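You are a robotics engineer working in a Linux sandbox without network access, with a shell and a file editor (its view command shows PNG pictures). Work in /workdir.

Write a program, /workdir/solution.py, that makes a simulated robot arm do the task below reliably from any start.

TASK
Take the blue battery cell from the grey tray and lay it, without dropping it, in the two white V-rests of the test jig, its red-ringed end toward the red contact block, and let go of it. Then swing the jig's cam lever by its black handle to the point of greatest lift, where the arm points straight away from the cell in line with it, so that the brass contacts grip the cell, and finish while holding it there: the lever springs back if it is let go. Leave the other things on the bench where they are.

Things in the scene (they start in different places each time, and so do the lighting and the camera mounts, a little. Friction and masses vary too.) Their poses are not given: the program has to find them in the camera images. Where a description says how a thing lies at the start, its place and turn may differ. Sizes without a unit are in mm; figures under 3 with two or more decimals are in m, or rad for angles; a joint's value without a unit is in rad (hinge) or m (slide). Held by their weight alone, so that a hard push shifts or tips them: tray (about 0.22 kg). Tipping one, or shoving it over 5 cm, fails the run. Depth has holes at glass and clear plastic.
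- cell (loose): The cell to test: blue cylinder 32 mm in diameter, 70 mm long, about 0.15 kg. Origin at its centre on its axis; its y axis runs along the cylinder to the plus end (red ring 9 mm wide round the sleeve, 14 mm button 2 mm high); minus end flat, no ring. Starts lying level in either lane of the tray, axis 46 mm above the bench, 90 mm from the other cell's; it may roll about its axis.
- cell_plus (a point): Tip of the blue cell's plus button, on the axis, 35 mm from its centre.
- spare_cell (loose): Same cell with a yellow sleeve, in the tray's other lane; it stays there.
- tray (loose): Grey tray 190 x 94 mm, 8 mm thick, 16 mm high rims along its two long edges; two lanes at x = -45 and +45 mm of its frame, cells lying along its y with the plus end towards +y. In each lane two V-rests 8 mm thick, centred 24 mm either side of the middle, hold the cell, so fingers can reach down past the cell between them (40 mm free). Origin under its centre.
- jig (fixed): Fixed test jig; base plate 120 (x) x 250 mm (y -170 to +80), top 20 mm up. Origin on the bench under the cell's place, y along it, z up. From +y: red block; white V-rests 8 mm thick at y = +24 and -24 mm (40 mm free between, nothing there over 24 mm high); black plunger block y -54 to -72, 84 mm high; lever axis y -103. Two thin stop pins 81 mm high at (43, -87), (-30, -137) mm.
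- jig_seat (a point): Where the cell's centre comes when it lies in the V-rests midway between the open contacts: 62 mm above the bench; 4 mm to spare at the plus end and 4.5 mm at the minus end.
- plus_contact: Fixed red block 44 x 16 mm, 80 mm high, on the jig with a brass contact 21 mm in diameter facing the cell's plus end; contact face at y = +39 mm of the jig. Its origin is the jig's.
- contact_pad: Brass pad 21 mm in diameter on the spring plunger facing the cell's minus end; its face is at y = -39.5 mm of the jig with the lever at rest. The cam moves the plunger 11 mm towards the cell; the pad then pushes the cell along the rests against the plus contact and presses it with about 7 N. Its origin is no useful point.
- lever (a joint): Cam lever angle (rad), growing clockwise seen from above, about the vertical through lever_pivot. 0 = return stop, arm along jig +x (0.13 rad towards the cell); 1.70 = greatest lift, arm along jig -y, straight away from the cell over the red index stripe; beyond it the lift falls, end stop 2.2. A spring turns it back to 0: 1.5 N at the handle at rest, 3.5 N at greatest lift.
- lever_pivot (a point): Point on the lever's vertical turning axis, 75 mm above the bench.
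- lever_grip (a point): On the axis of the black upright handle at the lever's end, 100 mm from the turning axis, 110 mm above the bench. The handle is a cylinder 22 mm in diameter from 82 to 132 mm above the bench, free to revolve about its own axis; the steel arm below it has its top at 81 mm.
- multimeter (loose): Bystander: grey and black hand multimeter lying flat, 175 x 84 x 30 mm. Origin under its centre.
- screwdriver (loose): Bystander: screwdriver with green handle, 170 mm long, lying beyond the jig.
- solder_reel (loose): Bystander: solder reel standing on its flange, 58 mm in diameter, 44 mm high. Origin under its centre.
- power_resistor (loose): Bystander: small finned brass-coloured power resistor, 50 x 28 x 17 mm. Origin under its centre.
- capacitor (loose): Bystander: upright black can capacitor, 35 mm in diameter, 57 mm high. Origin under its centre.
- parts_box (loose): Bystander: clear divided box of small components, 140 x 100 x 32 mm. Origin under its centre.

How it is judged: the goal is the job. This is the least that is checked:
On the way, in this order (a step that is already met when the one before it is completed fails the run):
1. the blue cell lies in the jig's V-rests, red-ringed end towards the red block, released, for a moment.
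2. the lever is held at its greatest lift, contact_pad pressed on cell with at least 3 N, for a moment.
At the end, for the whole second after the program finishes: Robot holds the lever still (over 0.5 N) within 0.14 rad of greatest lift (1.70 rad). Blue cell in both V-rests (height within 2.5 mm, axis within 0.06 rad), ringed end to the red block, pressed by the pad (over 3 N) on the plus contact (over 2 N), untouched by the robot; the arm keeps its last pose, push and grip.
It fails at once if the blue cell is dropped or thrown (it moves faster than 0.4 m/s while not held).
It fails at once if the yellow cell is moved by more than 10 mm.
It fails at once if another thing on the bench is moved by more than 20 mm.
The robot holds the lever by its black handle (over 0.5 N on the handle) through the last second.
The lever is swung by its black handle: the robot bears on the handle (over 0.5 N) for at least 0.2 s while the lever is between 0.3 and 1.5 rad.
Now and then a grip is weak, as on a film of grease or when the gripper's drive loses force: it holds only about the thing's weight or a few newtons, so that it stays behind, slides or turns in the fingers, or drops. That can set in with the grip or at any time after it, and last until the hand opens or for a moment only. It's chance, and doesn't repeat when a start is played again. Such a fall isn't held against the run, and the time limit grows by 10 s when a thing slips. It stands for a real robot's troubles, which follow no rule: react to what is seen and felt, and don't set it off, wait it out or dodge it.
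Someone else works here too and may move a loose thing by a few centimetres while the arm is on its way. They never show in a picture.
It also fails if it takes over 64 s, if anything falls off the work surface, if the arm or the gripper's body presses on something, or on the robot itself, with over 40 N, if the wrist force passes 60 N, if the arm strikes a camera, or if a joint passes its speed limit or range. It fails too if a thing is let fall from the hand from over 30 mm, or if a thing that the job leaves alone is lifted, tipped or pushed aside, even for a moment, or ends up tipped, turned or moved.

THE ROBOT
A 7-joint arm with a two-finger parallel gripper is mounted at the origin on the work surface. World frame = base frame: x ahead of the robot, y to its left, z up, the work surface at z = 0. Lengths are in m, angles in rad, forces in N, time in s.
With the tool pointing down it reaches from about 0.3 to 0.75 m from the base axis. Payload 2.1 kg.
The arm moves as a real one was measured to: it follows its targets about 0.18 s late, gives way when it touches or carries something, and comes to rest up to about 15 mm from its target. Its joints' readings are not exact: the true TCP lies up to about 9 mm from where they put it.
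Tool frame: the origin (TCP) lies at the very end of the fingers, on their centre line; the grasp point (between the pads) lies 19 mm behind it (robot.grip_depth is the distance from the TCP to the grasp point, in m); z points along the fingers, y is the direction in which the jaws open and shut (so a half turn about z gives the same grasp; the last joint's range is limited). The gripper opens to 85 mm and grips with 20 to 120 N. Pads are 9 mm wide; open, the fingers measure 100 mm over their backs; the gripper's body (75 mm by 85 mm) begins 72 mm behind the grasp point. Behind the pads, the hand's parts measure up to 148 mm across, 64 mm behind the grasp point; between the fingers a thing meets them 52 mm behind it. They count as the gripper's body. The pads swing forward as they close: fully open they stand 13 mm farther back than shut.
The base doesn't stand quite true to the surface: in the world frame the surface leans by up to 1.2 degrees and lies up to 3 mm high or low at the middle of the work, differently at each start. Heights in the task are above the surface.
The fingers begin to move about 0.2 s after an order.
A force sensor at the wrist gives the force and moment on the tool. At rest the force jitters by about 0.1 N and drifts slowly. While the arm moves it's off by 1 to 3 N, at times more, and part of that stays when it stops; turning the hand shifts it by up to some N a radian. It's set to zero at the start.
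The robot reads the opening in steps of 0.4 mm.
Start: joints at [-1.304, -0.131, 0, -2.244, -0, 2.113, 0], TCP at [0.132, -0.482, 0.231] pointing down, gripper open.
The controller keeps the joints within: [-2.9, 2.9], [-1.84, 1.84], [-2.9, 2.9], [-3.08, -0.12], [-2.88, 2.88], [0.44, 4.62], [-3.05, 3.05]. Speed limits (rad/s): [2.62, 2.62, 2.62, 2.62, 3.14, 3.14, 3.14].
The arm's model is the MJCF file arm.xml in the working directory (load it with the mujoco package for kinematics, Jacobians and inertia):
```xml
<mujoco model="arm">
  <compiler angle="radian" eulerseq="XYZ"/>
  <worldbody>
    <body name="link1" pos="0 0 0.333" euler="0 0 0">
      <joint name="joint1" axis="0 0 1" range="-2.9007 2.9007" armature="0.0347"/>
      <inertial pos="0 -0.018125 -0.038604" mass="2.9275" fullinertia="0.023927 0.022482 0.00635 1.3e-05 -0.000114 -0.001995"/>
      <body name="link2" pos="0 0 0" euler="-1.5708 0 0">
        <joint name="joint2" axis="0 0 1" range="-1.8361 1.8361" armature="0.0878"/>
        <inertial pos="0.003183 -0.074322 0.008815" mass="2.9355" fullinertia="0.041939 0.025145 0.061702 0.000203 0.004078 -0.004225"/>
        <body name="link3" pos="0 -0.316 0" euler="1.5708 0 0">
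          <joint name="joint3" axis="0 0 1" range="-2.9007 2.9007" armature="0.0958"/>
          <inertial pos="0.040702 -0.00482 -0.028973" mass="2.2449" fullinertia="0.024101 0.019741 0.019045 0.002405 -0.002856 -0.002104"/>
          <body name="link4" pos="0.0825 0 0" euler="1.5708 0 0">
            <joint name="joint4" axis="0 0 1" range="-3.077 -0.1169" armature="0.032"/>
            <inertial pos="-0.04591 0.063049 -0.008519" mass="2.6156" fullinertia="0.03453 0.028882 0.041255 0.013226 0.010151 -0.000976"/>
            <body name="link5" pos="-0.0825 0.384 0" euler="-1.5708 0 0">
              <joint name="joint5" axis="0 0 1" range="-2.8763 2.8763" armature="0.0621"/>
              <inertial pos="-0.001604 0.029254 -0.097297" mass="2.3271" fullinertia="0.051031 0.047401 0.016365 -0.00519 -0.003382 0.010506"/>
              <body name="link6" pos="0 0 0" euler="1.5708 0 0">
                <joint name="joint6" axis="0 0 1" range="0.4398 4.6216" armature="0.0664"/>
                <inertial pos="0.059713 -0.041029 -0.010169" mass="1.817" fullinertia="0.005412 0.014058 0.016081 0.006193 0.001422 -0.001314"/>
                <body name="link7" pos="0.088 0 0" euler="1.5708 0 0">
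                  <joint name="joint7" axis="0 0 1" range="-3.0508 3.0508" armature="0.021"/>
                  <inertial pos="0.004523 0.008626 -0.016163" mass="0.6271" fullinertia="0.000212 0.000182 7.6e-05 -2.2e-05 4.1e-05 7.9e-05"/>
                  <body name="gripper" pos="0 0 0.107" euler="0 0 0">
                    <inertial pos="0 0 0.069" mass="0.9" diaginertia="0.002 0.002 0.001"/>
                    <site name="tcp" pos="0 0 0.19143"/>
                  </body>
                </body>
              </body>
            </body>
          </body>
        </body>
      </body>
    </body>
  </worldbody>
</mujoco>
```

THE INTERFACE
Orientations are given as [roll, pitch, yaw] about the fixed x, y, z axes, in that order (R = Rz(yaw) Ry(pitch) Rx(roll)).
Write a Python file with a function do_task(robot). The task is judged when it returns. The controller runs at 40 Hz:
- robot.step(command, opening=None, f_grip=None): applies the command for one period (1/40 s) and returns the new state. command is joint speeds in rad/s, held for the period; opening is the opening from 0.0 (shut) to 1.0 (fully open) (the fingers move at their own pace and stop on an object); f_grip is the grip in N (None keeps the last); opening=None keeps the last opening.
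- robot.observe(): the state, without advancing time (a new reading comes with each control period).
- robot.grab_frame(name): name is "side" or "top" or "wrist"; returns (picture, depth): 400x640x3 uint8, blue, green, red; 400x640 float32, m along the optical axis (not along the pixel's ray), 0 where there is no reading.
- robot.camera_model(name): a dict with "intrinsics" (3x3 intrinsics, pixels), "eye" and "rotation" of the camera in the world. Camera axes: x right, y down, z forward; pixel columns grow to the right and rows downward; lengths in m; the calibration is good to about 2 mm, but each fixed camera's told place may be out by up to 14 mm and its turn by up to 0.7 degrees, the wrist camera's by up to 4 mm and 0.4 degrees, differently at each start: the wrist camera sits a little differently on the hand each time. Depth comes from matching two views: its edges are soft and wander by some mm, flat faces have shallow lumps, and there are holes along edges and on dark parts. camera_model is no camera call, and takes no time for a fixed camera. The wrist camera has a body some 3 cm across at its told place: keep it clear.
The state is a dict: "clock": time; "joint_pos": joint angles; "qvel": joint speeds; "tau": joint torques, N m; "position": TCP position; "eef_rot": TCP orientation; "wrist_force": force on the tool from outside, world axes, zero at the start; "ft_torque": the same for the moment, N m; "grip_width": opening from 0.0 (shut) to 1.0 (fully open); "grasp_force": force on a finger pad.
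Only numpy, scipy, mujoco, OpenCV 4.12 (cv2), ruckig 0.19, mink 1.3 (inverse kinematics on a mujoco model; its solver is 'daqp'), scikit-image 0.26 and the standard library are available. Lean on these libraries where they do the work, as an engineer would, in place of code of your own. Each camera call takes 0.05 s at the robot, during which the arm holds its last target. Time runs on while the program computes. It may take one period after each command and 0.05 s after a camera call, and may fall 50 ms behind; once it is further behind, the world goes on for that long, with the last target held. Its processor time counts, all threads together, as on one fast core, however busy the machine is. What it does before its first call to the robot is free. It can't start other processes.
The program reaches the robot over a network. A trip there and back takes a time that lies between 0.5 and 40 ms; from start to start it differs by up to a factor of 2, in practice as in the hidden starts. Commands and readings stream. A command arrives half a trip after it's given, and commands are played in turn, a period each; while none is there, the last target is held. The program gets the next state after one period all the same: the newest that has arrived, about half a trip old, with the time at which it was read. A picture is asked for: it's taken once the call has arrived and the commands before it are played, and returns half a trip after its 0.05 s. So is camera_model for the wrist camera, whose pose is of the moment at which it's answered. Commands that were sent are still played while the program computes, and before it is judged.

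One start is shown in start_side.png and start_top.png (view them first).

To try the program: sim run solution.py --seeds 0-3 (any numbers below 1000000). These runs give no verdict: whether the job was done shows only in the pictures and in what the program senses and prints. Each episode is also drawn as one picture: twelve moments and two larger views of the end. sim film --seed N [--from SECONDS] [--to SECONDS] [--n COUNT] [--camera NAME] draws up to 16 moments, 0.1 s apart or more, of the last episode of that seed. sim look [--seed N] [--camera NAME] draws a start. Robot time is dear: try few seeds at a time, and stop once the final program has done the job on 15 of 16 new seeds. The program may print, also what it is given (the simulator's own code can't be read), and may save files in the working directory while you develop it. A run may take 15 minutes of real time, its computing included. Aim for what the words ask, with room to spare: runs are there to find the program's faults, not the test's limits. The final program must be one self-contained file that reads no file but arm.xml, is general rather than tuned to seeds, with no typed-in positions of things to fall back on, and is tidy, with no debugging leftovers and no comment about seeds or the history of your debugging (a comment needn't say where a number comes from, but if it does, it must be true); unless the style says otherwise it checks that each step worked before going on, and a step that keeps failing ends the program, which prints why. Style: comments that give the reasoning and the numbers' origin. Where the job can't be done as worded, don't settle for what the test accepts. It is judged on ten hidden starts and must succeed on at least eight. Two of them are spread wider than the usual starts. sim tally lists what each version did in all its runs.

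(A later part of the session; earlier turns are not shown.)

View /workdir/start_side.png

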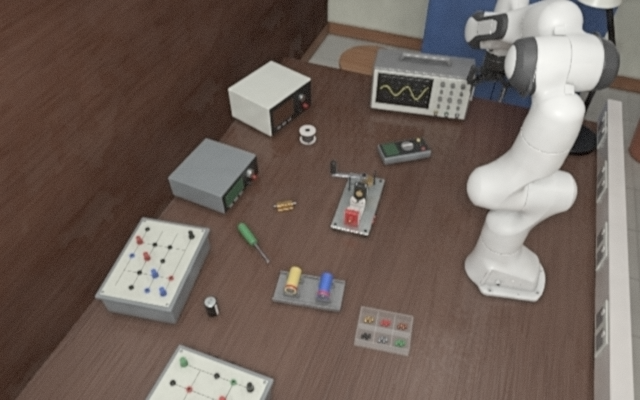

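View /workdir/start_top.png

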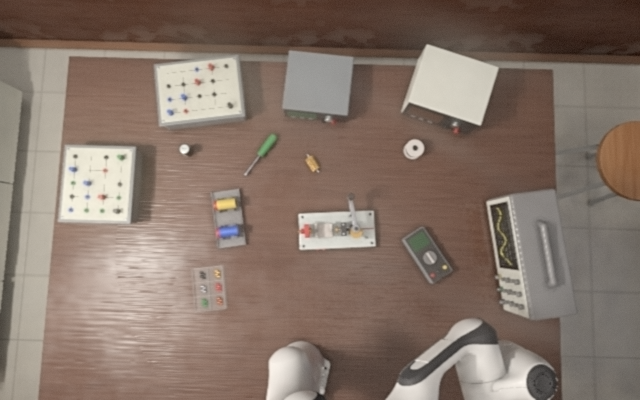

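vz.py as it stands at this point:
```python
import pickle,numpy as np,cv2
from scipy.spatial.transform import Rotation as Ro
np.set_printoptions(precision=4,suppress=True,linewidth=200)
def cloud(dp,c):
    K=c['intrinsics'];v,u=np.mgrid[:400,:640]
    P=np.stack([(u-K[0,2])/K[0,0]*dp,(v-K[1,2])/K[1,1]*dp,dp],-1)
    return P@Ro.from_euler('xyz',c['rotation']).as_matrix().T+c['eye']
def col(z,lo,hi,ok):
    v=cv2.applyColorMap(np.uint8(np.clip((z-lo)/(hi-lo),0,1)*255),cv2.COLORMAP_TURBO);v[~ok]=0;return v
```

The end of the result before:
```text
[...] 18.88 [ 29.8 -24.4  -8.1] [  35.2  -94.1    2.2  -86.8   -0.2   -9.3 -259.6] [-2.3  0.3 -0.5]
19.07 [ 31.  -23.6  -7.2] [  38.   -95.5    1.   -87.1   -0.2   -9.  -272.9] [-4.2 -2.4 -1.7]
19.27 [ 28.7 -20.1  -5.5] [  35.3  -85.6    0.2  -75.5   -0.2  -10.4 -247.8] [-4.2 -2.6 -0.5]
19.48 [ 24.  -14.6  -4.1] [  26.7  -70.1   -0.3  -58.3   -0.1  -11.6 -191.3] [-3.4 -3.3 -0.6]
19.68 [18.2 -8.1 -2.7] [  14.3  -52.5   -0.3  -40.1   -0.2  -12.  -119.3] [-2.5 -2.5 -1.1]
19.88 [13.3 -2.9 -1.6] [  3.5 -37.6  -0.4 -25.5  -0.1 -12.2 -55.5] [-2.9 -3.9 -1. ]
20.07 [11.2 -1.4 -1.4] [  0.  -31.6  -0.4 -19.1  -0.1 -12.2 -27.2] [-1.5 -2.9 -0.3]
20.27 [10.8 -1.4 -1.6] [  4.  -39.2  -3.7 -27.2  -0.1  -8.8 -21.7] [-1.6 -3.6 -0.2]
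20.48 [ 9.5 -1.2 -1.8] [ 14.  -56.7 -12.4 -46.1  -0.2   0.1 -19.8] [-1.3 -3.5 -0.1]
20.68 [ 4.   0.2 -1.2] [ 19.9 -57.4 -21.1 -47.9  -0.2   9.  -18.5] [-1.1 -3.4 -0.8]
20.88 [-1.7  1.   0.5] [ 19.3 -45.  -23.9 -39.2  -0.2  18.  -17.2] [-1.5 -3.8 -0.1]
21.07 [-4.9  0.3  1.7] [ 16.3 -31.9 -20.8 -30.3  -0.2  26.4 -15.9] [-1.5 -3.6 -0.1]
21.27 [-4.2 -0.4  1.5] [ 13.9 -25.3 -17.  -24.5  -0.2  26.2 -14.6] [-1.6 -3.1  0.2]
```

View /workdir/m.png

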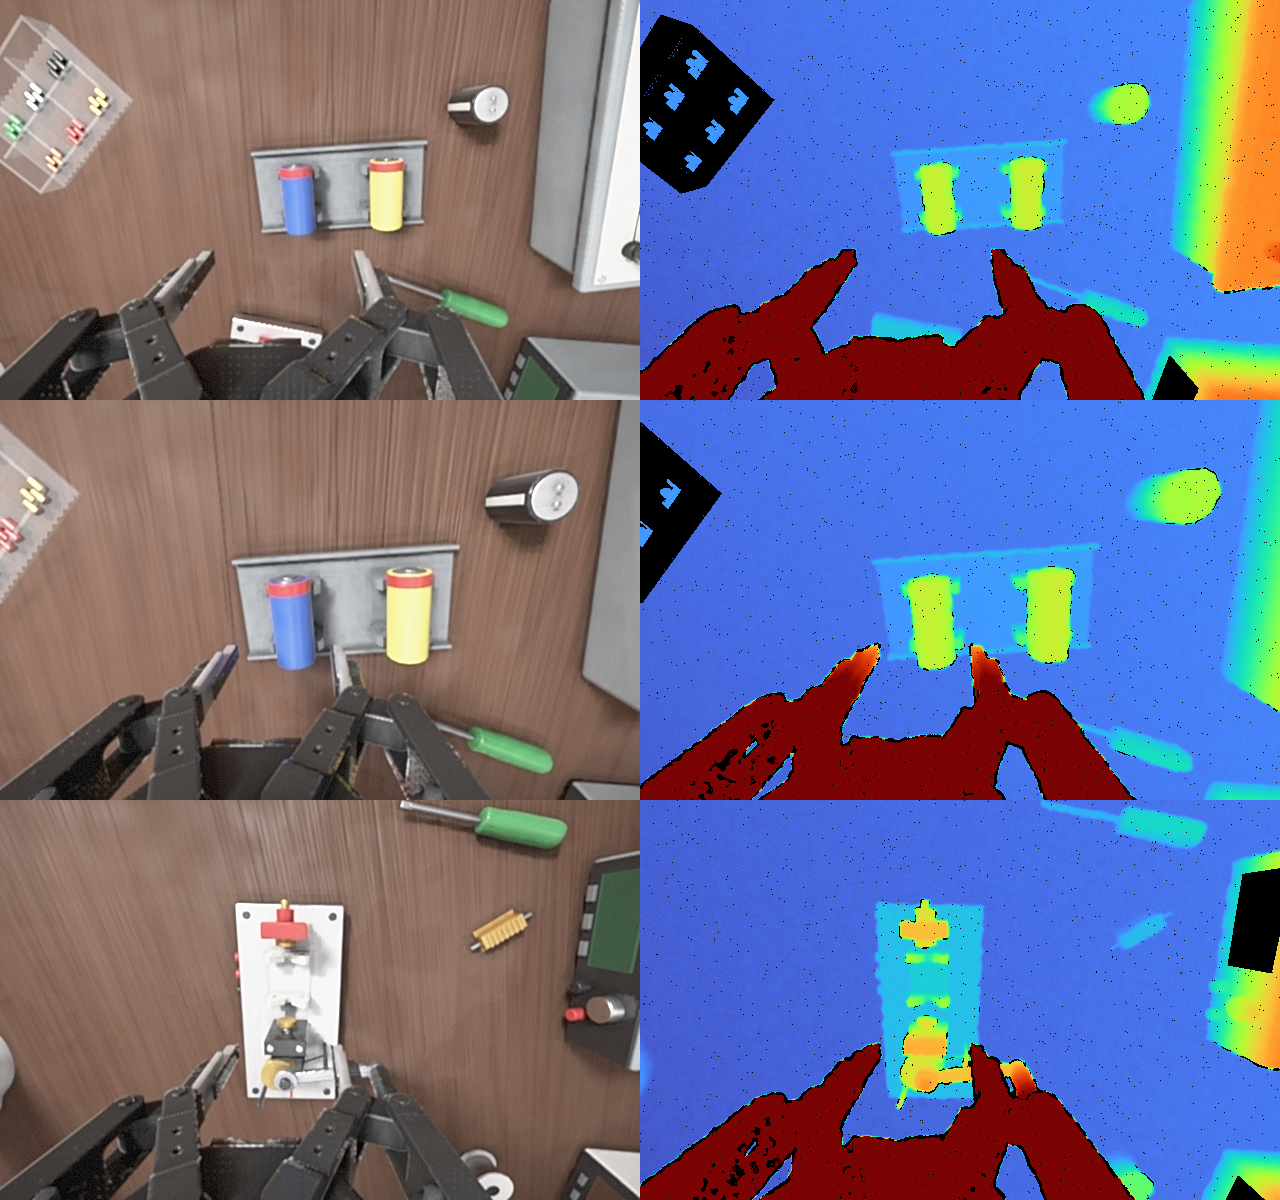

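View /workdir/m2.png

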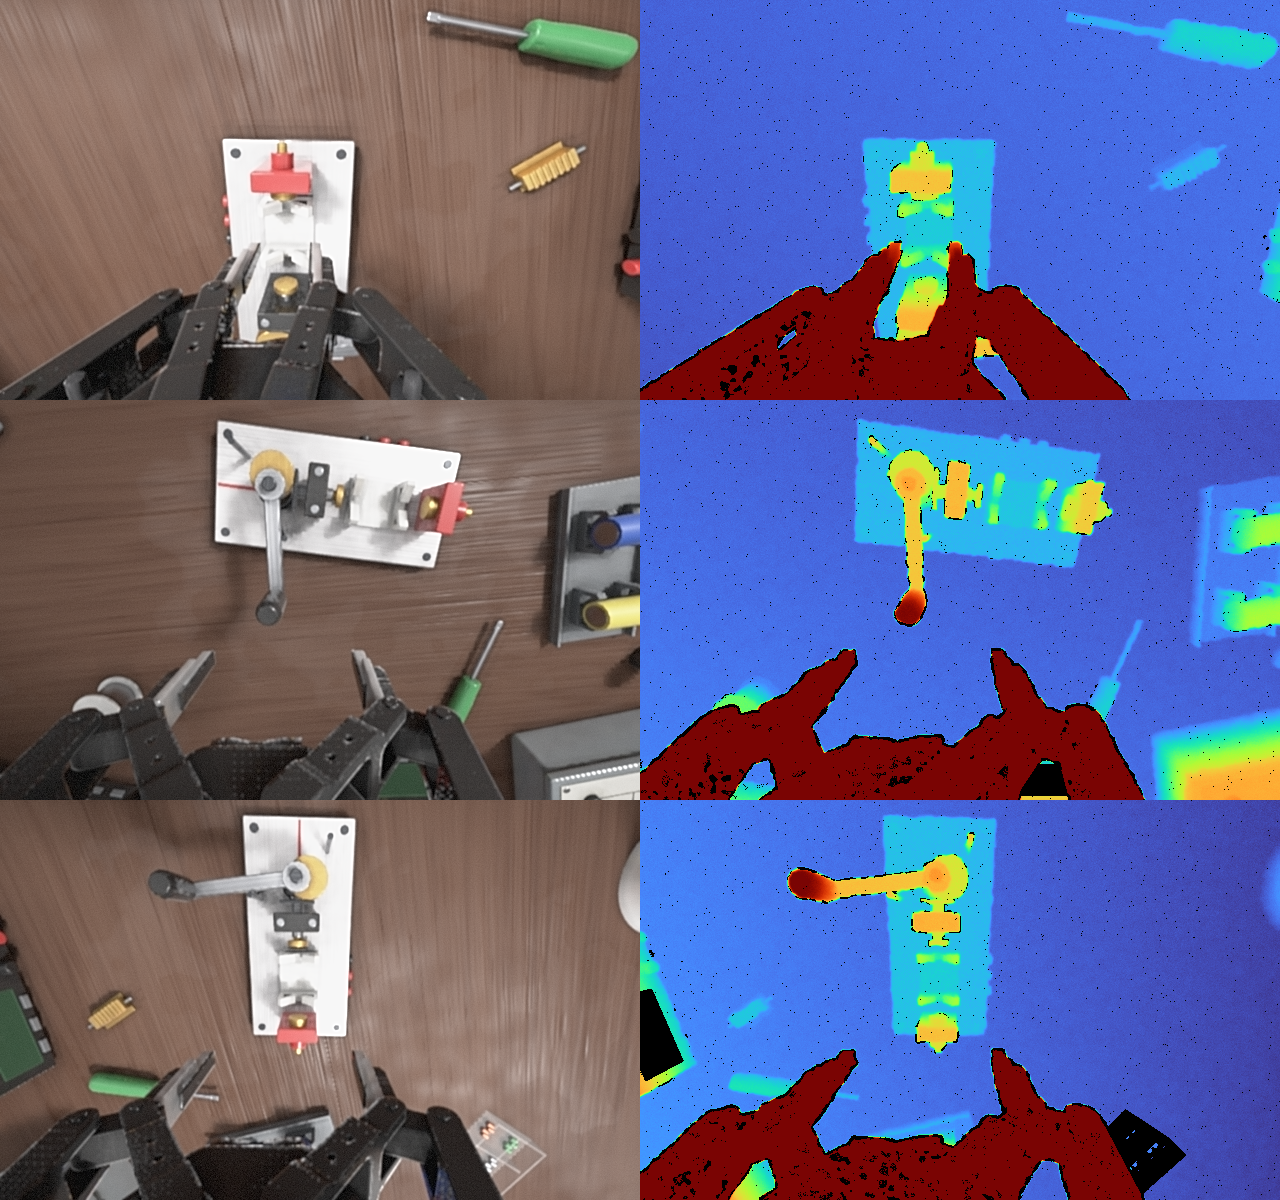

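```bash
cd /workdir; cat > id.py <<'E'
from vz import *
import mujoco
from scipy.signal import savgol_filter as sg
D,L=pickle.load(open('d/p1.pkl','rb'))
S=np.array([l[1] for l in L]);Q=np.array([l[4]['joint_pos'] for l in L]);V=np.array([l[4]['qvel'] for l in L]);T=np.array([l[4]['tau'] for l in L]);t=np.array([l[4]['clock'] for l in L])
A=sg(V,7,2,deriv=1,delta=.025,axis=0)
m=mujoco.MjModel.from_xml_path('arm.xml');d=mujoco.MjData(m)
for lag in (0,1,2,3):
  print('lag',lag)
  E=np.roll(S,lag,0)-Q
  for j in (0,1,2,3,5,6):
    k=(abs(V[:,j])>.015)&(np.arange(len(t))>5)
    if k.sum()<10: continue
    X=np.c_[V[k,j],np.sign(V[k,j]),A[k,j],np.ones(k.sum())]
    w=np.linalg.lstsq(X,E[k,j],rcond=None)[0];print(j,k.sum(),w,np.std(X@w-E[k,j]).round(4))
try:
  import matplotlib;matplotlib.use('Agg');import matplotlib.pyplot as plt
  f,ax=plt.subplots(6,1,figsize=(16,14));E=np.roll(S,1,0)-Q
  for a,j in zip(ax,(0,1,2,3,5,6)): a.plot(t[3:],(E-.18*V)[3:,j]);a.plot(t,np.clip(V[:,j],-.05,.05));a.grid()
  plt.tight_layout();plt.savefig('m.png')
except Exception as e: print(e)
E
python id.py
```

```text
lag 0
0 418 [ 0.1877  0.012   0.0206 -0.0015] 0.0073
1 472 [ 0.2037  0.0243  0.0315 -0.0099] 0.0146
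2 157 [ 0.1927  0.008   0.0172 -0.0003] 0.0091
3 467 [ 0.2438  0.0212  0.0286 -0.001 ] 0.0137
5 309 [ 0.1396  0.0254  0.0207 -0.0031] 0.0091
6 460 [ 0.2078  0.0219  0.019  -0.0044] 0.0078
lag 1
0 418 [ 0.1663  0.0115  0.0166 -0.0017] 0.0065
1 472 [ 0.1907  0.0229  0.0277 -0.0104] 0.0127
2 157 [ 0.19    0.0078  0.0164 -0.0002] 0.0089
3 467 [ 0.2267  0.0206  0.0237 -0.0012] 0.0125
5 309 [ 0.1325  0.024   0.018  -0.0031] 0.0085
6 460 [ 0.1847  0.0215  0.0146 -0.0043] 0.007
lag 2
0 418 [ 0.1442  0.0111  0.0129 -0.0019] 0.006
1 472 [ 0.1765  0.0215  0.0239 -0.0108] 0.0112
2 157 [ 0.1869  0.0075  0.0156 -0.0002] 0.0087
3 467 [ 0.2083  0.0201  0.0189 -0.0014] 0.0117
5 309 [ 0.1231  0.0226  0.015  -0.0032] 0.0083
6 460 [ 0.1612  0.0212  0.0106 -0.0042] 0.0064
lag 3
0 418 [ 0.1216  0.0107  0.0097 -0.002 ] 0.0057
1 472 [ 0.1609  0.0203  0.0201 -0.0112] 0.0102
2 157 [ 0.1834  0.0073  0.0149 -0.0001] 0.0084
3 467 [ 0.1889  0.0196  0.0144 -0.0015] 0.0112
5 309 [ 0.1112  0.0214  0.012  -0.0031] 0.0083
6 460 [ 0.1373  0.0209  0.0071 -0.0041] 0.0061
No module named 'matplotlib'
```

```bash
cd /workdir; cat >> id.py <<'E'
G=[];JJ=[];MM=[];C=[]
for q,v in zip(Q,V):
  d.qpos[:]=q;d.qvel[:]=v;mujoco.mj_forward(m,d);G.append(d.qfrc_bias.copy())
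  jp,jr=np.zeros((3,7)),np.zeros((3,7));mujoco.mj_jac(m,d,jp,jr,d.body('gripper').xpos,m.body('gripper').id);JJ.append((jp.T@jp,jr.T@jr))
  M=np.zeros((7,7));mujoco.mj_fullM(m,M,d.qM) if hasattr(d,'qM') else mujoco.mj_fullM(m,d,M);MM.append(M)
U=T-np.array(G);JJ=np.array(JJ);MA=np.einsum('nij,nj->ni',MM,A)
for lag in (0,1,2,3,4):
  E=np.roll(S,lag,0)-Q;n=len(E)
  cols=[E*np.eye(7)[j] for j in range(7)]+[-V*np.eye(7)[j] for j in range(7)]+[np.einsum('nij,nj->ni',JJ[:,k],X) for X in (E,-V) for k in (0,1)]+[np.ones((n,1))*np.eye(7)[j] for j in range(7)]
  X=np.array([c[6:].ravel() for c in cols]).T;w=np.linalg.lstsq(X,U[6:].ravel(),rcond=None)[0]
  print(lag,w[:7].round(1),w[7:14].round(1),w[14:18].round(1),w[18:].round(2),(X@w-U[6:].ravel()).reshape(-1,7).std(0))
for j in (0,1,2,3,5,6):
    k=(abs(V[:,j])>.015)
    X=np.c_[V[k,j],np.sign(V[k,j]),np.ones(k.sum())];y=(U-MA)[k,j]
    w=np.linalg.lstsq(X,y,rcond=None)[0];print(j,w,np.std(X@w-y).round(3))
E
python id.py | tail -11
```

```text
3 467 [ 0.2083  0.0201  0.0189 -0.0014] 0.0117
5 309 [ 0.1231  0.0226  0.015  -0.0032] 0.0083
6 460 [ 0.1612  0.0212  0.0106 -0.0042] 0.0064
lag 3
0 418 [ 0.1216  0.0107  0.0097 -0.002 ] 0.0057
1 472 [ 0.1609  0.0203  0.0201 -0.0112] 0.0102
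2 157 [ 0.1834  0.0073  0.0149 -0.0001] 0.0084
3 467 [ 0.1889  0.0196  0.0144 -0.0015] 0.0112
5 309 [ 0.1112  0.0214  0.012  -0.0031] 0.0083
6 460 [ 0.1373  0.0209  0.0071 -0.0041] 0.0061
No module named 'matplotlib'
Traceback (most recent call last):
  File "/workdir/id.py", line 26, in <module>
    M=np.zeros((7,7));mujoco.mj_fullM(m,M,d.qM) if hasattr(d,'qM') else mujoco.mj_fullM(m,d,M);MM.append(M)
                      ~~~~~~~~~~~~~~~^^^^^^^^^^
TypeError: mj_fullM(): incompatible function arguments. The following argument types are supported:
    1. (m: mujoco._structs.MjModel, d: mujoco._structs.MjData, dst: typing.Annotated[numpy.typing.NDArray[numpy.float64], "[m, n]", "flags.writeable", "flags.c_contiguous"]) -> None

Invoked with: <mujoco._structs.MjModel object at 0x7f11dd3800f0>, array([[0., 0., 0., 0., 0., 0., 0.],
       [0., 0., 0., 0., 0., 0., 0.],
       [0., 0., 0., 0., 0., 0., 0.],
       [0., 0., 0., 0., 0., 0., 0.],
       [0., 0., 0., 0., 0., 0., 0.],
       [0., 0., 0., 0., 0., 0., 0.],
       [0., 0., 0., 0., 0., 0., 0.]]), array([ 1.2646,  2.0607, -0.0132,  1.4118, -0.0143,  1.2503,  1.1677, -0.0174, -0.9692, -0.0161,  0.0973,  0.0169,  0.0175, -0.0061,  0.0212,  0.1346,  0.0029,  0.1878, -0.0025, -0.1255, -0.0022,
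        0.0221,  0.0002,  0.0008, -0.0005, -0.0026, -0.0012, -0.0026])
```

```bash
cd /workdir; sed -i "s/mujoco.mj_fullM(m,M,d.qM) if hasattr(d,'qM') else //" id.py; python id.py | tail -16
```

```text
2 157 [ 0.1834  0.0073  0.0149 -0.0001] 0.0084
3 467 [ 0.1889  0.0196  0.0144 -0.0015] 0.0112
5 309 [ 0.1112  0.0214  0.012  -0.0031] 0.0083
6 460 [ 0.1373  0.0209  0.0071 -0.0041] 0.0061
No module named 'matplotlib'
0 [ 27.2  22.5  43.8  18.2 423.7  14.8   6. ] [ 5.8  4.5  4.4  3.8 -4.   1.5  1. ] [166.4   8.7  22.5   1.9] [-0.49 -0.76 -0.51  0.49  0.04  0.05  0.04] [0.3737 0.5818 0.3431 0.4768 0.0753 0.2244 0.2168]
1 [ 31.9  23.9  44.1  20.9 198.5  17.1   7.3] [ 6.   4.8  4.4  4.5 -4.   1.8  1.2] [209.2  10.6  26.4   2. ] [-0.47 -0.62 -0.49  0.41  0.02  0.04  0.04] [0.3197 0.4774 0.3077 0.3915 0.0608 0.1748 0.1701]
2 [ 36.3  25.1  44.4  23.4 -43.1  19.7   8.5] [ 5.8  5.1  4.   5.2 -4.7  2.1  1.2] [267.1  12.7  30.9   2.1] [-0.44 -0.44 -0.45  0.31 -0.    0.03  0.03] [0.2583 0.3585 0.2667 0.2892 0.0451 0.1179 0.1146]
3 [  39.5   26.3   45.1   25.  -271.1   22.5    9.1] [ 5.3  5.5  3.2  5.6 -6.1  2.2  1.2] [342.7  14.6  35.    2.1] [-0.41 -0.22 -0.41  0.18 -0.02  0.02  0.03] [0.2026 0.226  0.2281 0.1837 0.0347 0.0595 0.0563]
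4 [  40.5   28.5   46.8   24.8 -440.1   25.3    9.1] [ 4.2  6.1  2.1  5.7 -8.7  2.1  1. ] [432.7  15.9  37.3   1.9] [-0.37  0.05 -0.35  0.03 -0.03  0.    0.03] [0.1975 0.1207 0.2159 0.1721 0.0395 0.0454 0.0255]
0 [ 0.5991  0.7884 -0.6666] 0.196
1 [ 0.1248  1.1626 -1.4077] 0.376
2 [-2.5484  0.8152 -0.4764] 0.164
3 [0.012  1.0061 0.8051] 0.147
5 [-0.2054  0.6181  0.0886] 0.043
6 [ 0.0433  0.5045 -0.0078] 0.032
```

```bash
cd /workdir; python -c "
from vz import *
D,L=pickle.load(open('d/p1.pkl','rb'))
z=lambda a:cv2.resize(a,None,fx=4,fy=4,interpolation=cv2.INTER_CUBIC)
a=z(D['c2'][0][160:310,200:360]);b=z(D['j2'][0][130:280,210:370])
c=z(D['start'][0][230:330,130:450])
D0,_=pickle.load(open('d/p0.pkl','rb'))
e=z(D0['closed'][0][230:330,130:450])
cv2.imwrite('m.png',np.vstack([np.hstack([a,b]),c,e]))
for n in D:
  im,dp,c,s=D[n];P=cloud(dp,c);k=(dp>0)&(abs(P[...,2])<.02);X=P[k][::7]
  for th in (.02,.008,.004,.003,.003):
    w=np.linalg.lstsq(np.c_[X[:,:2]-[.5,0],np.ones(len(X))],X[:,2],rcond=None)[0];r=X[:,2]-np.c_[X[:,:2]-[.5,0],np.ones(len(X))]@w;X=X[abs(r)<th]
  print(n,w,r.std())
  R=Ro.from_euler('xyz',s['eef_rot']).as_matrix();T=(P-s['position'])@R
  for sg in (-1,1):
    k=(dp>0)&(dp<.21)&(T[...,2]>-.035)&(T[...,2]<.005)&(T[...,1]*sg>0)&(abs(T[...,0])<.02)
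    print('   ',round(s['grip_width']*85,1),np.percentile(T[k],[2,50,98],axis=0).T.ravel()*1e3)
"
```

View /workdir/m.png

```text
start [-0.0136 -0.0073 -0.005 ] 0.0008569707181353779
    85.2 [ -5.672   -2.0438  17.1291 -63.2471 -45.5785 -43.1258 -34.5513 -25.748    1.5304]
    85.2 [ -3.6352  -0.0784  17.1085  41.4225  43.4113  71.4944 -34.6268 -24.8512  -0.9356]
c1 [0.0115 0.0049 0.01  ] 0.0007801437359857539
    85.2 [ -6.1518  -2.0497  17.5475 -63.9257 -45.9498 -43.3517 -34.8258 -25.2518  -4.5305]
    85.2 [ -4.009   -0.4259  16.5499  41.525   43.4501  73.1794 -34.8817 -25.574   -3.0144]
c2 [0.0112 0.0059 0.0095] 0.000711759613440672
    59.6 [ -6.9305  -1.7383  15.4112 -49.635  -33.6953 -30.5843 -34.7978 -24.5319   2.7412]
    59.6 [ -7.3428  -1.4856  14.2894  28.6941  31.498   54.1878 -34.8152 -25.2181  -2.2167]
j1 [0.0077 0.0004 0.009 ] 0.0007954907629869316
    59.6 [ -7.0981  -1.9812  15.0906 -48.2603 -33.6281 -30.8636 -34.7973 -25.7047  -3.0156]
    59.6 [ -7.1277  -1.853   13.7375  28.5529  31.1793  53.4812 -34.5256 -26.1153  -3.602 ]
j2 [0.0072 0.0026 0.008 ] 0.0007207598401332204
    32.2 [ -7.1039  -3.2741  14.124  -31.8742 -21.1032 -16.1533 -34.6633 -25.3082   1.1827]
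    32.2 [ -7.0936  -2.1351  11.8235  15.245   18.2105  38.7916 -34.7002 -24.1987  -0.3369]
l1 [ 0.0118 -0.0084  0.0064] 0.0007869367854939218
    85.2 [ -5.3337  -1.9547  17.2835 -62.7786 -45.8795 -43.3105 -34.7817 -25.6902  -2.1447]
    85.2 [ -3.9045   0.1194  16.8564  41.52    43.2619  70.9178 -34.7076 -25.5923  -5.023 ]
j3 [0.0204 0.0015 0.0091] 0.0008064350364851226
    85.2 [ -5.7956  -2.1178  17.0853 -62.1299 -45.5692 -43.2237 -34.5884 -24.999   -3.639 ]
    85.2 [ -3.6907   0.4178  16.4747  41.5453  43.6292  72.4761 -34.7282 -24.7412  -4.6625]
```

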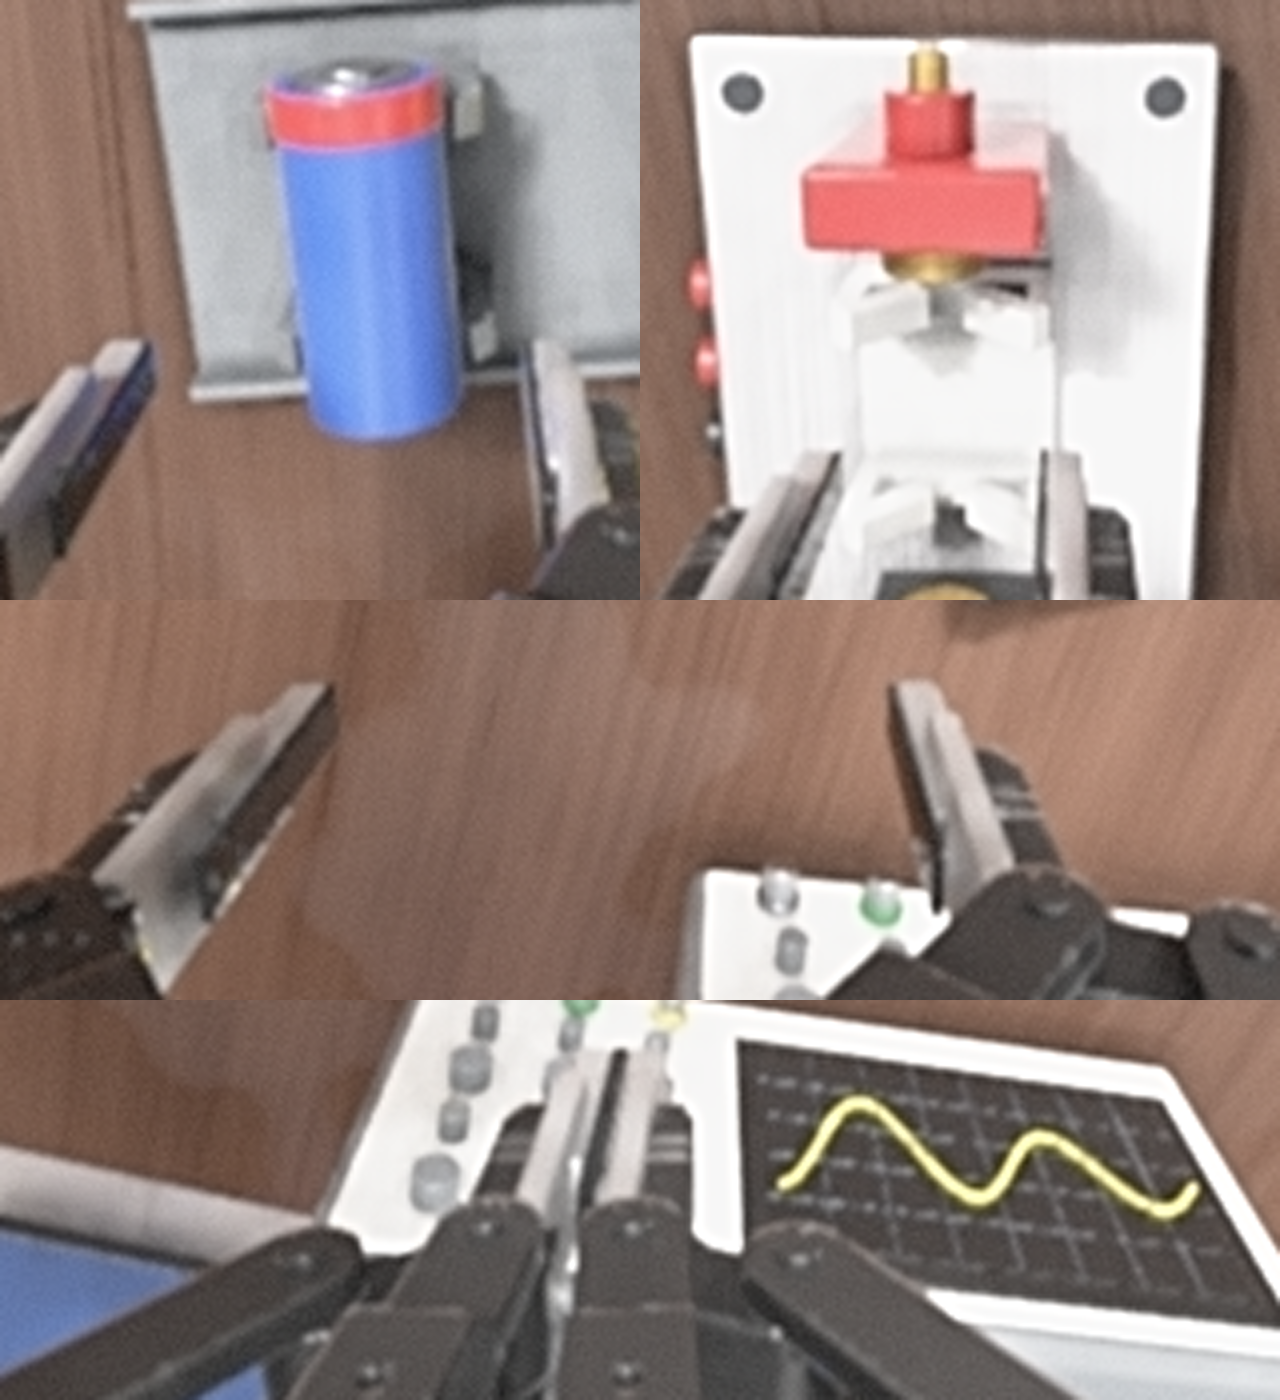

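```bash
cd /workdir; python -c "
from vz import *
D,L=pickle.load(open('d/p1.pkl','rb'))
rows=[]
for n in ('start','l1'):
  im,dp,c,s=D[n];P=cloud(dp,c);R=Ro.from_euler('xyz',s['eef_rot']).as_matrix();T=(P-s['position'])@R*1e3
  k=(dp>0)&(T[...,2]>-70)&(T[...,2]<10);X=T[k];C=im[k]
  a=np.full((480,840,3),255,np.uint8);b=[np.full((480,300,3),255,np.uint8) for _ in (0,1)]
  for z in range(-70,11,10):
    for I in [a]+b: cv2.line(I,(0,(z+70)*6),(900,(z+70)*6),(255,200,200))
  for y in (-42.5,42.5): cv2.line(a,(int((y+70)*6),0),(int((y+70)*6),480),(0,0,255))
  for I in b:
    for x in (-4.5,4.5): cv2.line(I,(int((x+25)*6),0),(int((x+25)*6),480),(0,0,255))
  for p,cc in zip(X,C):
    cv2.circle(a,(int((p[1]+70)*6),int((p[2]+70)*6)),1,cc.tolist(),-1)
    if 35<abs(p[1])<58: cv2.circle(b[int(p[1]>0)],(int((p[0]+25)*6),int((p[2]+70)*6)),1,cc.tolist(),-1)
  rows.append(np.hstack([a]+b))
cv2.imwrite('m.png',np.vstack(rows))"
cat > fake.py <<'E'
import numpy as np,mujoco
from scipy.spatial.transform import Rotation as Ro
class Fake:
    def __init__(s,seed=0,delay=3):
        r=np.random.default_rng(seed);s.m=m=mujoco.MjModel.from_xml_path('arm.xml');m.opt.gravity[:]=0;m.opt.timestep=.0025
        s.f=np.array([.8,1.15,.8,1.,.7,.6,.5])*r.uniform(.8,1.2,7);s.off=np.array([-.15,-.9,-.05,.5,0,.05,0])*r.uniform(0,1.2)
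        m.dof_frictionloss[:]=s.f;m.dof_solimp[:,:2]=.999;m.dof_solref[:,0]=.005
        s.d=mujoco.MjData(m);s.d.qpos[:]=[-1.304,-.131,0,-2.244,0,2.113,0];mujoco.mj_forward(m,s.d);s.t=s.d.qpos.copy();s.buf=[s.t.copy()]*delay
    def observe(s):
        d=s.d;return dict(clock=d.time,joint_pos=d.qpos.copy(),qvel=d.qvel.copy(),position=d.site_xpos[0].copy(),eef_rot=Ro.from_matrix(d.site_xmat[0].reshape(3,3)).as_euler('xyz'),wrist_force=np.zeros(3),grip_width=1.,grasp_force=0.)
    def step(s,c,opening=None,f_grip=None):
        s.t=s.t+np.array(c)/40;s.buf.append(s.t);t=s.buf.pop(0);m,d=s.m,s.d;jp,jr=np.zeros((3,7)),np.zeros((3,7))
        mujoco.mj_jac(m,d,jp,jr,d.body('gripper').xpos,m.body('gripper').id)
        K=np.diag([40,30,50,25,35,25,10.])+400*jp.T@jp+15*jr.T@jr;D=np.diag([4,6,5,5,3,2,1.])+37*jp.T@jp+2*jr.T@jr
        for _ in range(10):
            d.qfrc_applied[:]=K@(t-d.qpos)-D@d.qvel-s.off;mujoco.mj_step(m,d)
        return s.observe()
E
cat > rep.py <<'E'
from vz import *
from fake import *
D,L=pickle.load(open('d/p1.pkl','rb'))
for dl in (2,3,4):
  f=Fake(0,dl);f.m.dof_frictionloss[:]=[.8,1.15,.8,1.,.7,.6,.5];f.off=np.array([-.15,-.9,-.05,.5,0,.05,0]);E=[]
  for l in L:
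    s=f.step((l[1]-f.t)*40);E.append(s['position']-l[4]['position'])
  print(dl,np.std(E,0)*1e3)
  if dl==3: print(np.array(E)[140::40]*1e3)
E
python rep.py
```

View /workdir/m.png

```text
2 [3.9398 7.8544 3.5367]
3 [2.4632 4.6968 2.1488]
[[  2.7925   3.7838   1.0766]
 [ -0.0674  -0.2827   3.0059]
 [ -0.427   -0.6038   0.843 ]
 [  0.122   -0.159    2.9963]
 [ -0.3042  -0.391    2.5439]
 [ -1.2118 -10.1493   1.0258]
 [  0.4204  -0.6769   1.4288]
 [  0.5422  -0.8083   1.6037]
 [  0.2963  -0.477   -0.5125]
 [  0.2564  -0.5328   1.6337]
 [  0.3501  -0.5773   8.2792]
 [  2.8723  -3.6896   0.9388]
 [  1.3432  -1.5641   1.0363]
 [ -0.2133  -1.2309   1.4293]
 [ -0.6352  -0.8296   1.4744]
 [ -3.4556   2.5817   2.2835]
 [  0.5145  -1.0619   1.5607]
 [  0.5468  -0.6746   1.4406]]
4 [1.0199 1.5624 0.8724]
```

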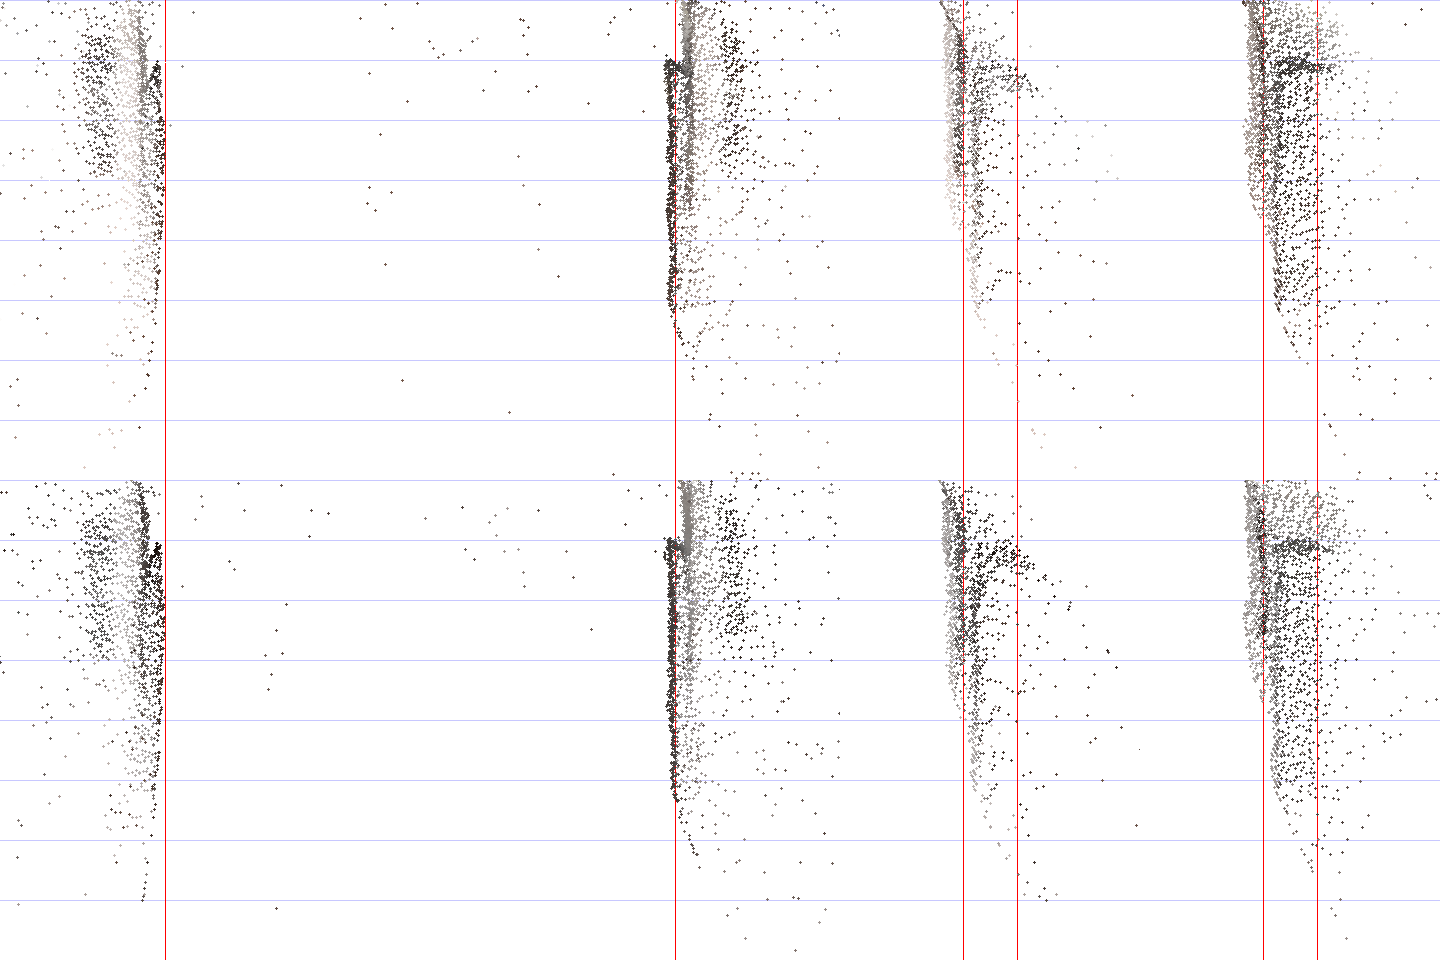

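```bash
cd /workdir; cat > tune.py <<'E'
from vz import *
from fake import *
import mink,sys
from collections import deque
DT=1/40
def down(yaw): return Ro.from_euler('xyz',[np.pi,0,yaw]).as_matrix()
KQ=np.diag([40,30,50,25,35,25,10.]);DQ=np.diag([4,6,5,5,3,2,1.]);FR=np.array([.8,1.15,.8,1.,.7,.6,.5])
model=mujoco.MjModel.from_xml_path('arm.xml')
def plan():
    cfg=mink.Configuration(model);task=mink.FrameTask('tcp','site',1.,1.);post=mink.PostureTask(model,[0,0,.03,0,0,0,0]);post.set_target(np.zeros(7))
    cfg.update(np.array([-1.304,-.131,0,-2.244,0,2.113,0]));p0=cfg.data.site_xpos[0].copy();y0=-1.304;out=[];h=-1.57
    for p,yaw,v,mark in [([.35,-.25,.28],-1.3,.4,0),([.527,.28,.14],h,.4,1),([.54,.27,.08],h+.1,.15,1),([.543,.272,.08],h+.1,.1,1),([.543,.272,.03],h+.1,.08,1),([.543,.272,.1],h+.1,.15,0),([.485,.03,.1],h-.2,.3,1),([.49,.026,.075],h-.2,.1,1),([.488,.028,.075],h-.2,.1,1),([.488,.028,.045],h-.2,.03,1),([.488,.028,.16],h-.2,.2,0),([.565,-.075,.16],-.1,.3,1),([.57,-.07,.095],-.1,.1,1)]:
        p=np.array(p);T=max(np.linalg.norm(p-p0)/v,abs(yaw-y0)/1.5,.2)*1.5+.2;n=int(T/DT)
        for k in range(1,n+1+40*mark):
            u=min(k/n,1);u=u**3*(10-15*u+6*u*u);pp=p0+u*(p-p0)
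            task.set_target(mink.SE3.from_rotation_and_translation(mink.SO3.from_matrix(down(y0+u*(yaw-y0))),pp))
            for _ in range(2): cfg.integrate_inplace(mink.solve_ik(cfg,[task,post],1.,'daqp',1e-6),1.)
            jp,jr=np.zeros((3,7)),np.zeros((3,7));d=cfg.data;mujoco.mj_jac(model,d,jp,jr,d.body('gripper').xpos,model.body('gripper').id)
            mujoco.mj_crb(model,d);M=np.zeros((7,7));mujoco.mj_fullM(model,d,M)
            out.append((cfg.q.copy(),pp,np.linalg.inv(KQ+400*jp.T@jp+15*jr.T@jr),DQ+37*jp.T@jp+2*jr.T@jr,M,k-n if mark else -999,v))
        p0,y0=p,yaw
    return out
PL=plan()
def run(seed,dl,ff,e0,ki,kp,dead,verbose=False):
    f=Fake(seed,dl);s=f.observe();sent=s['joint_pos'].copy();H=deque([(sent.copy(),s['position'])]*5,5);vp=np.zeros(7);I=np.zeros(7);R={0:[],8:[],16:[],28:[],40:[]};tr=[]
    for q,p,Ki,D,M,k,vv in PL:
        v=(q-H[-1][0])/DT;a=(v-vp)/DT;vp=v
        e=H[0][0]-s['joint_pos'];H.append((q,p))
        ec=np.clip(e,-.006,.006)
        I=np.clip(I+ki*DT*ec*(abs(e)>dead)*(abs(v)<.15),-1.5,1.5)
        tau=D@v+M@a+FR*(ff*np.tanh(v/.01+e/e0)+I)
        t=q+Ki@tau+kp*e;c=(t-sent)/DT;sent=t;s=f.step(c)
        er=np.linalg.norm(s['position']-H[0][1])*1e3
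        if k in R:R[k].append(er)
        if vv<.16 and -999<k<0: tr.append(er)
    return [R[k] for k in R],tr
if __name__=='__main__':
  from multiprocessing import Pool
  import itertools
  def ev(p):
    o=[run(s,dl,*p) for s,dl in ((0,4),(1,3),(2,5),(3,4))];A=np.concatenate([x[0] for x in o],1);tr=np.concatenate([x[1] for x in o])
    return p,A.mean(1),A.max(1),tr.mean(),tr.max()
  with Pool(4) as P: res=P.map(ev,list(itertools.product((.5,.7,.85),(.001,.003,.008),(0,100,250,500),(0,.5,1),(.0004,))))
  for r in sorted(res,key=lambda r:r[1][1:].mean()+.3*r[2][1:].mean())[:14]: print(r[0],r[1].round(1),r[2].round(1),round(r[3],1),round(r[4],1))
E
time OMP_NUM_THREADS=1 python tune.py
```

```text
(0.85, 0.001, 250, 0.5, 0.0004) [1.2 0.9 0.6 0.5 0.5] [2.6 2.  1.5 1.  1. ] 1.0 3.1
(0.85, 0.001, 250, 1, 0.0004) [1.1 0.8 0.7 0.5 0.4] [2.4 3.2 2.  1.2 0.8] 0.8 3.5
(0.85, 0.001, 100, 1, 0.0004) [1.1 0.8 0.7 0.6 0.5] [2.7 2.6 1.8 1.6 1.4] 0.9 3.1
(0.85, 0.001, 100, 0.5, 0.0004) [1.1 0.9 0.7 0.6 0.5] [2.5 2.2 2.  1.7 1.2] 1.0 3.8
(0.7, 0.001, 250, 0.5, 0.0004) [1.4 1.  0.8 0.6 0.6] [3.  2.2 1.7 1.4 1.2] 1.2 5.1
(0.7, 0.001, 250, 1, 0.0004) [1.4 0.9 0.8 0.6 0.6] [2.9 3.2 1.9 1.3 1.1] 1.1 4.8
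(0.85, 0.001, 250, 0, 0.0004) [1.4 1.1 0.8 0.6 0.6] [2.8 2.8 1.6 1.2 1. ] 1.2 4.5
(0.85, 0.003, 250, 1, 0.0004) [1.2 0.9 0.8 0.6 0.6] [2.6 2.  2.8 1.2 1.2] 1.1 3.9
(0.7, 0.003, 250, 1, 0.0004) [1.5 1.1 0.9 0.7 0.6] [2.9 2.3 1.9 1.2 1.2] 1.2 4.3
(0.7, 0.001, 100, 1, 0.0004) [1.3 0.9 0.8 0.6 0.6] [3.1 2.9 2.1 1.5 1.5] 1.0 4.5
(0.85, 0.003, 100, 1, 0.0004) [1.1 0.9 0.9 0.8 0.7] [2.8 2.  2.4 1.6 1.4] 1.1 3.4
(0.85, 0.003, 250, 0.5, 0.0004) [1.3 1.1 0.9 0.8 0.7] [2.7 2.2 1.8 1.3 1.4] 1.3 4.1
(0.85, 0.003, 0, 1, 0.0004) [1.2 0.9 0.9 0.8 0.8] [3.  1.7 2.4 1.5 1.5] 1.1 3.5
(0.85, 0.001, 0, 1, 0.0004) [1.1 0.8 0.8 0.7 0.7] [3.1 2.8 2.3 1.6 1.6] 1.0 3.3

real	0m40.330s
user	2m31.496s
sys	0m0.191s
```

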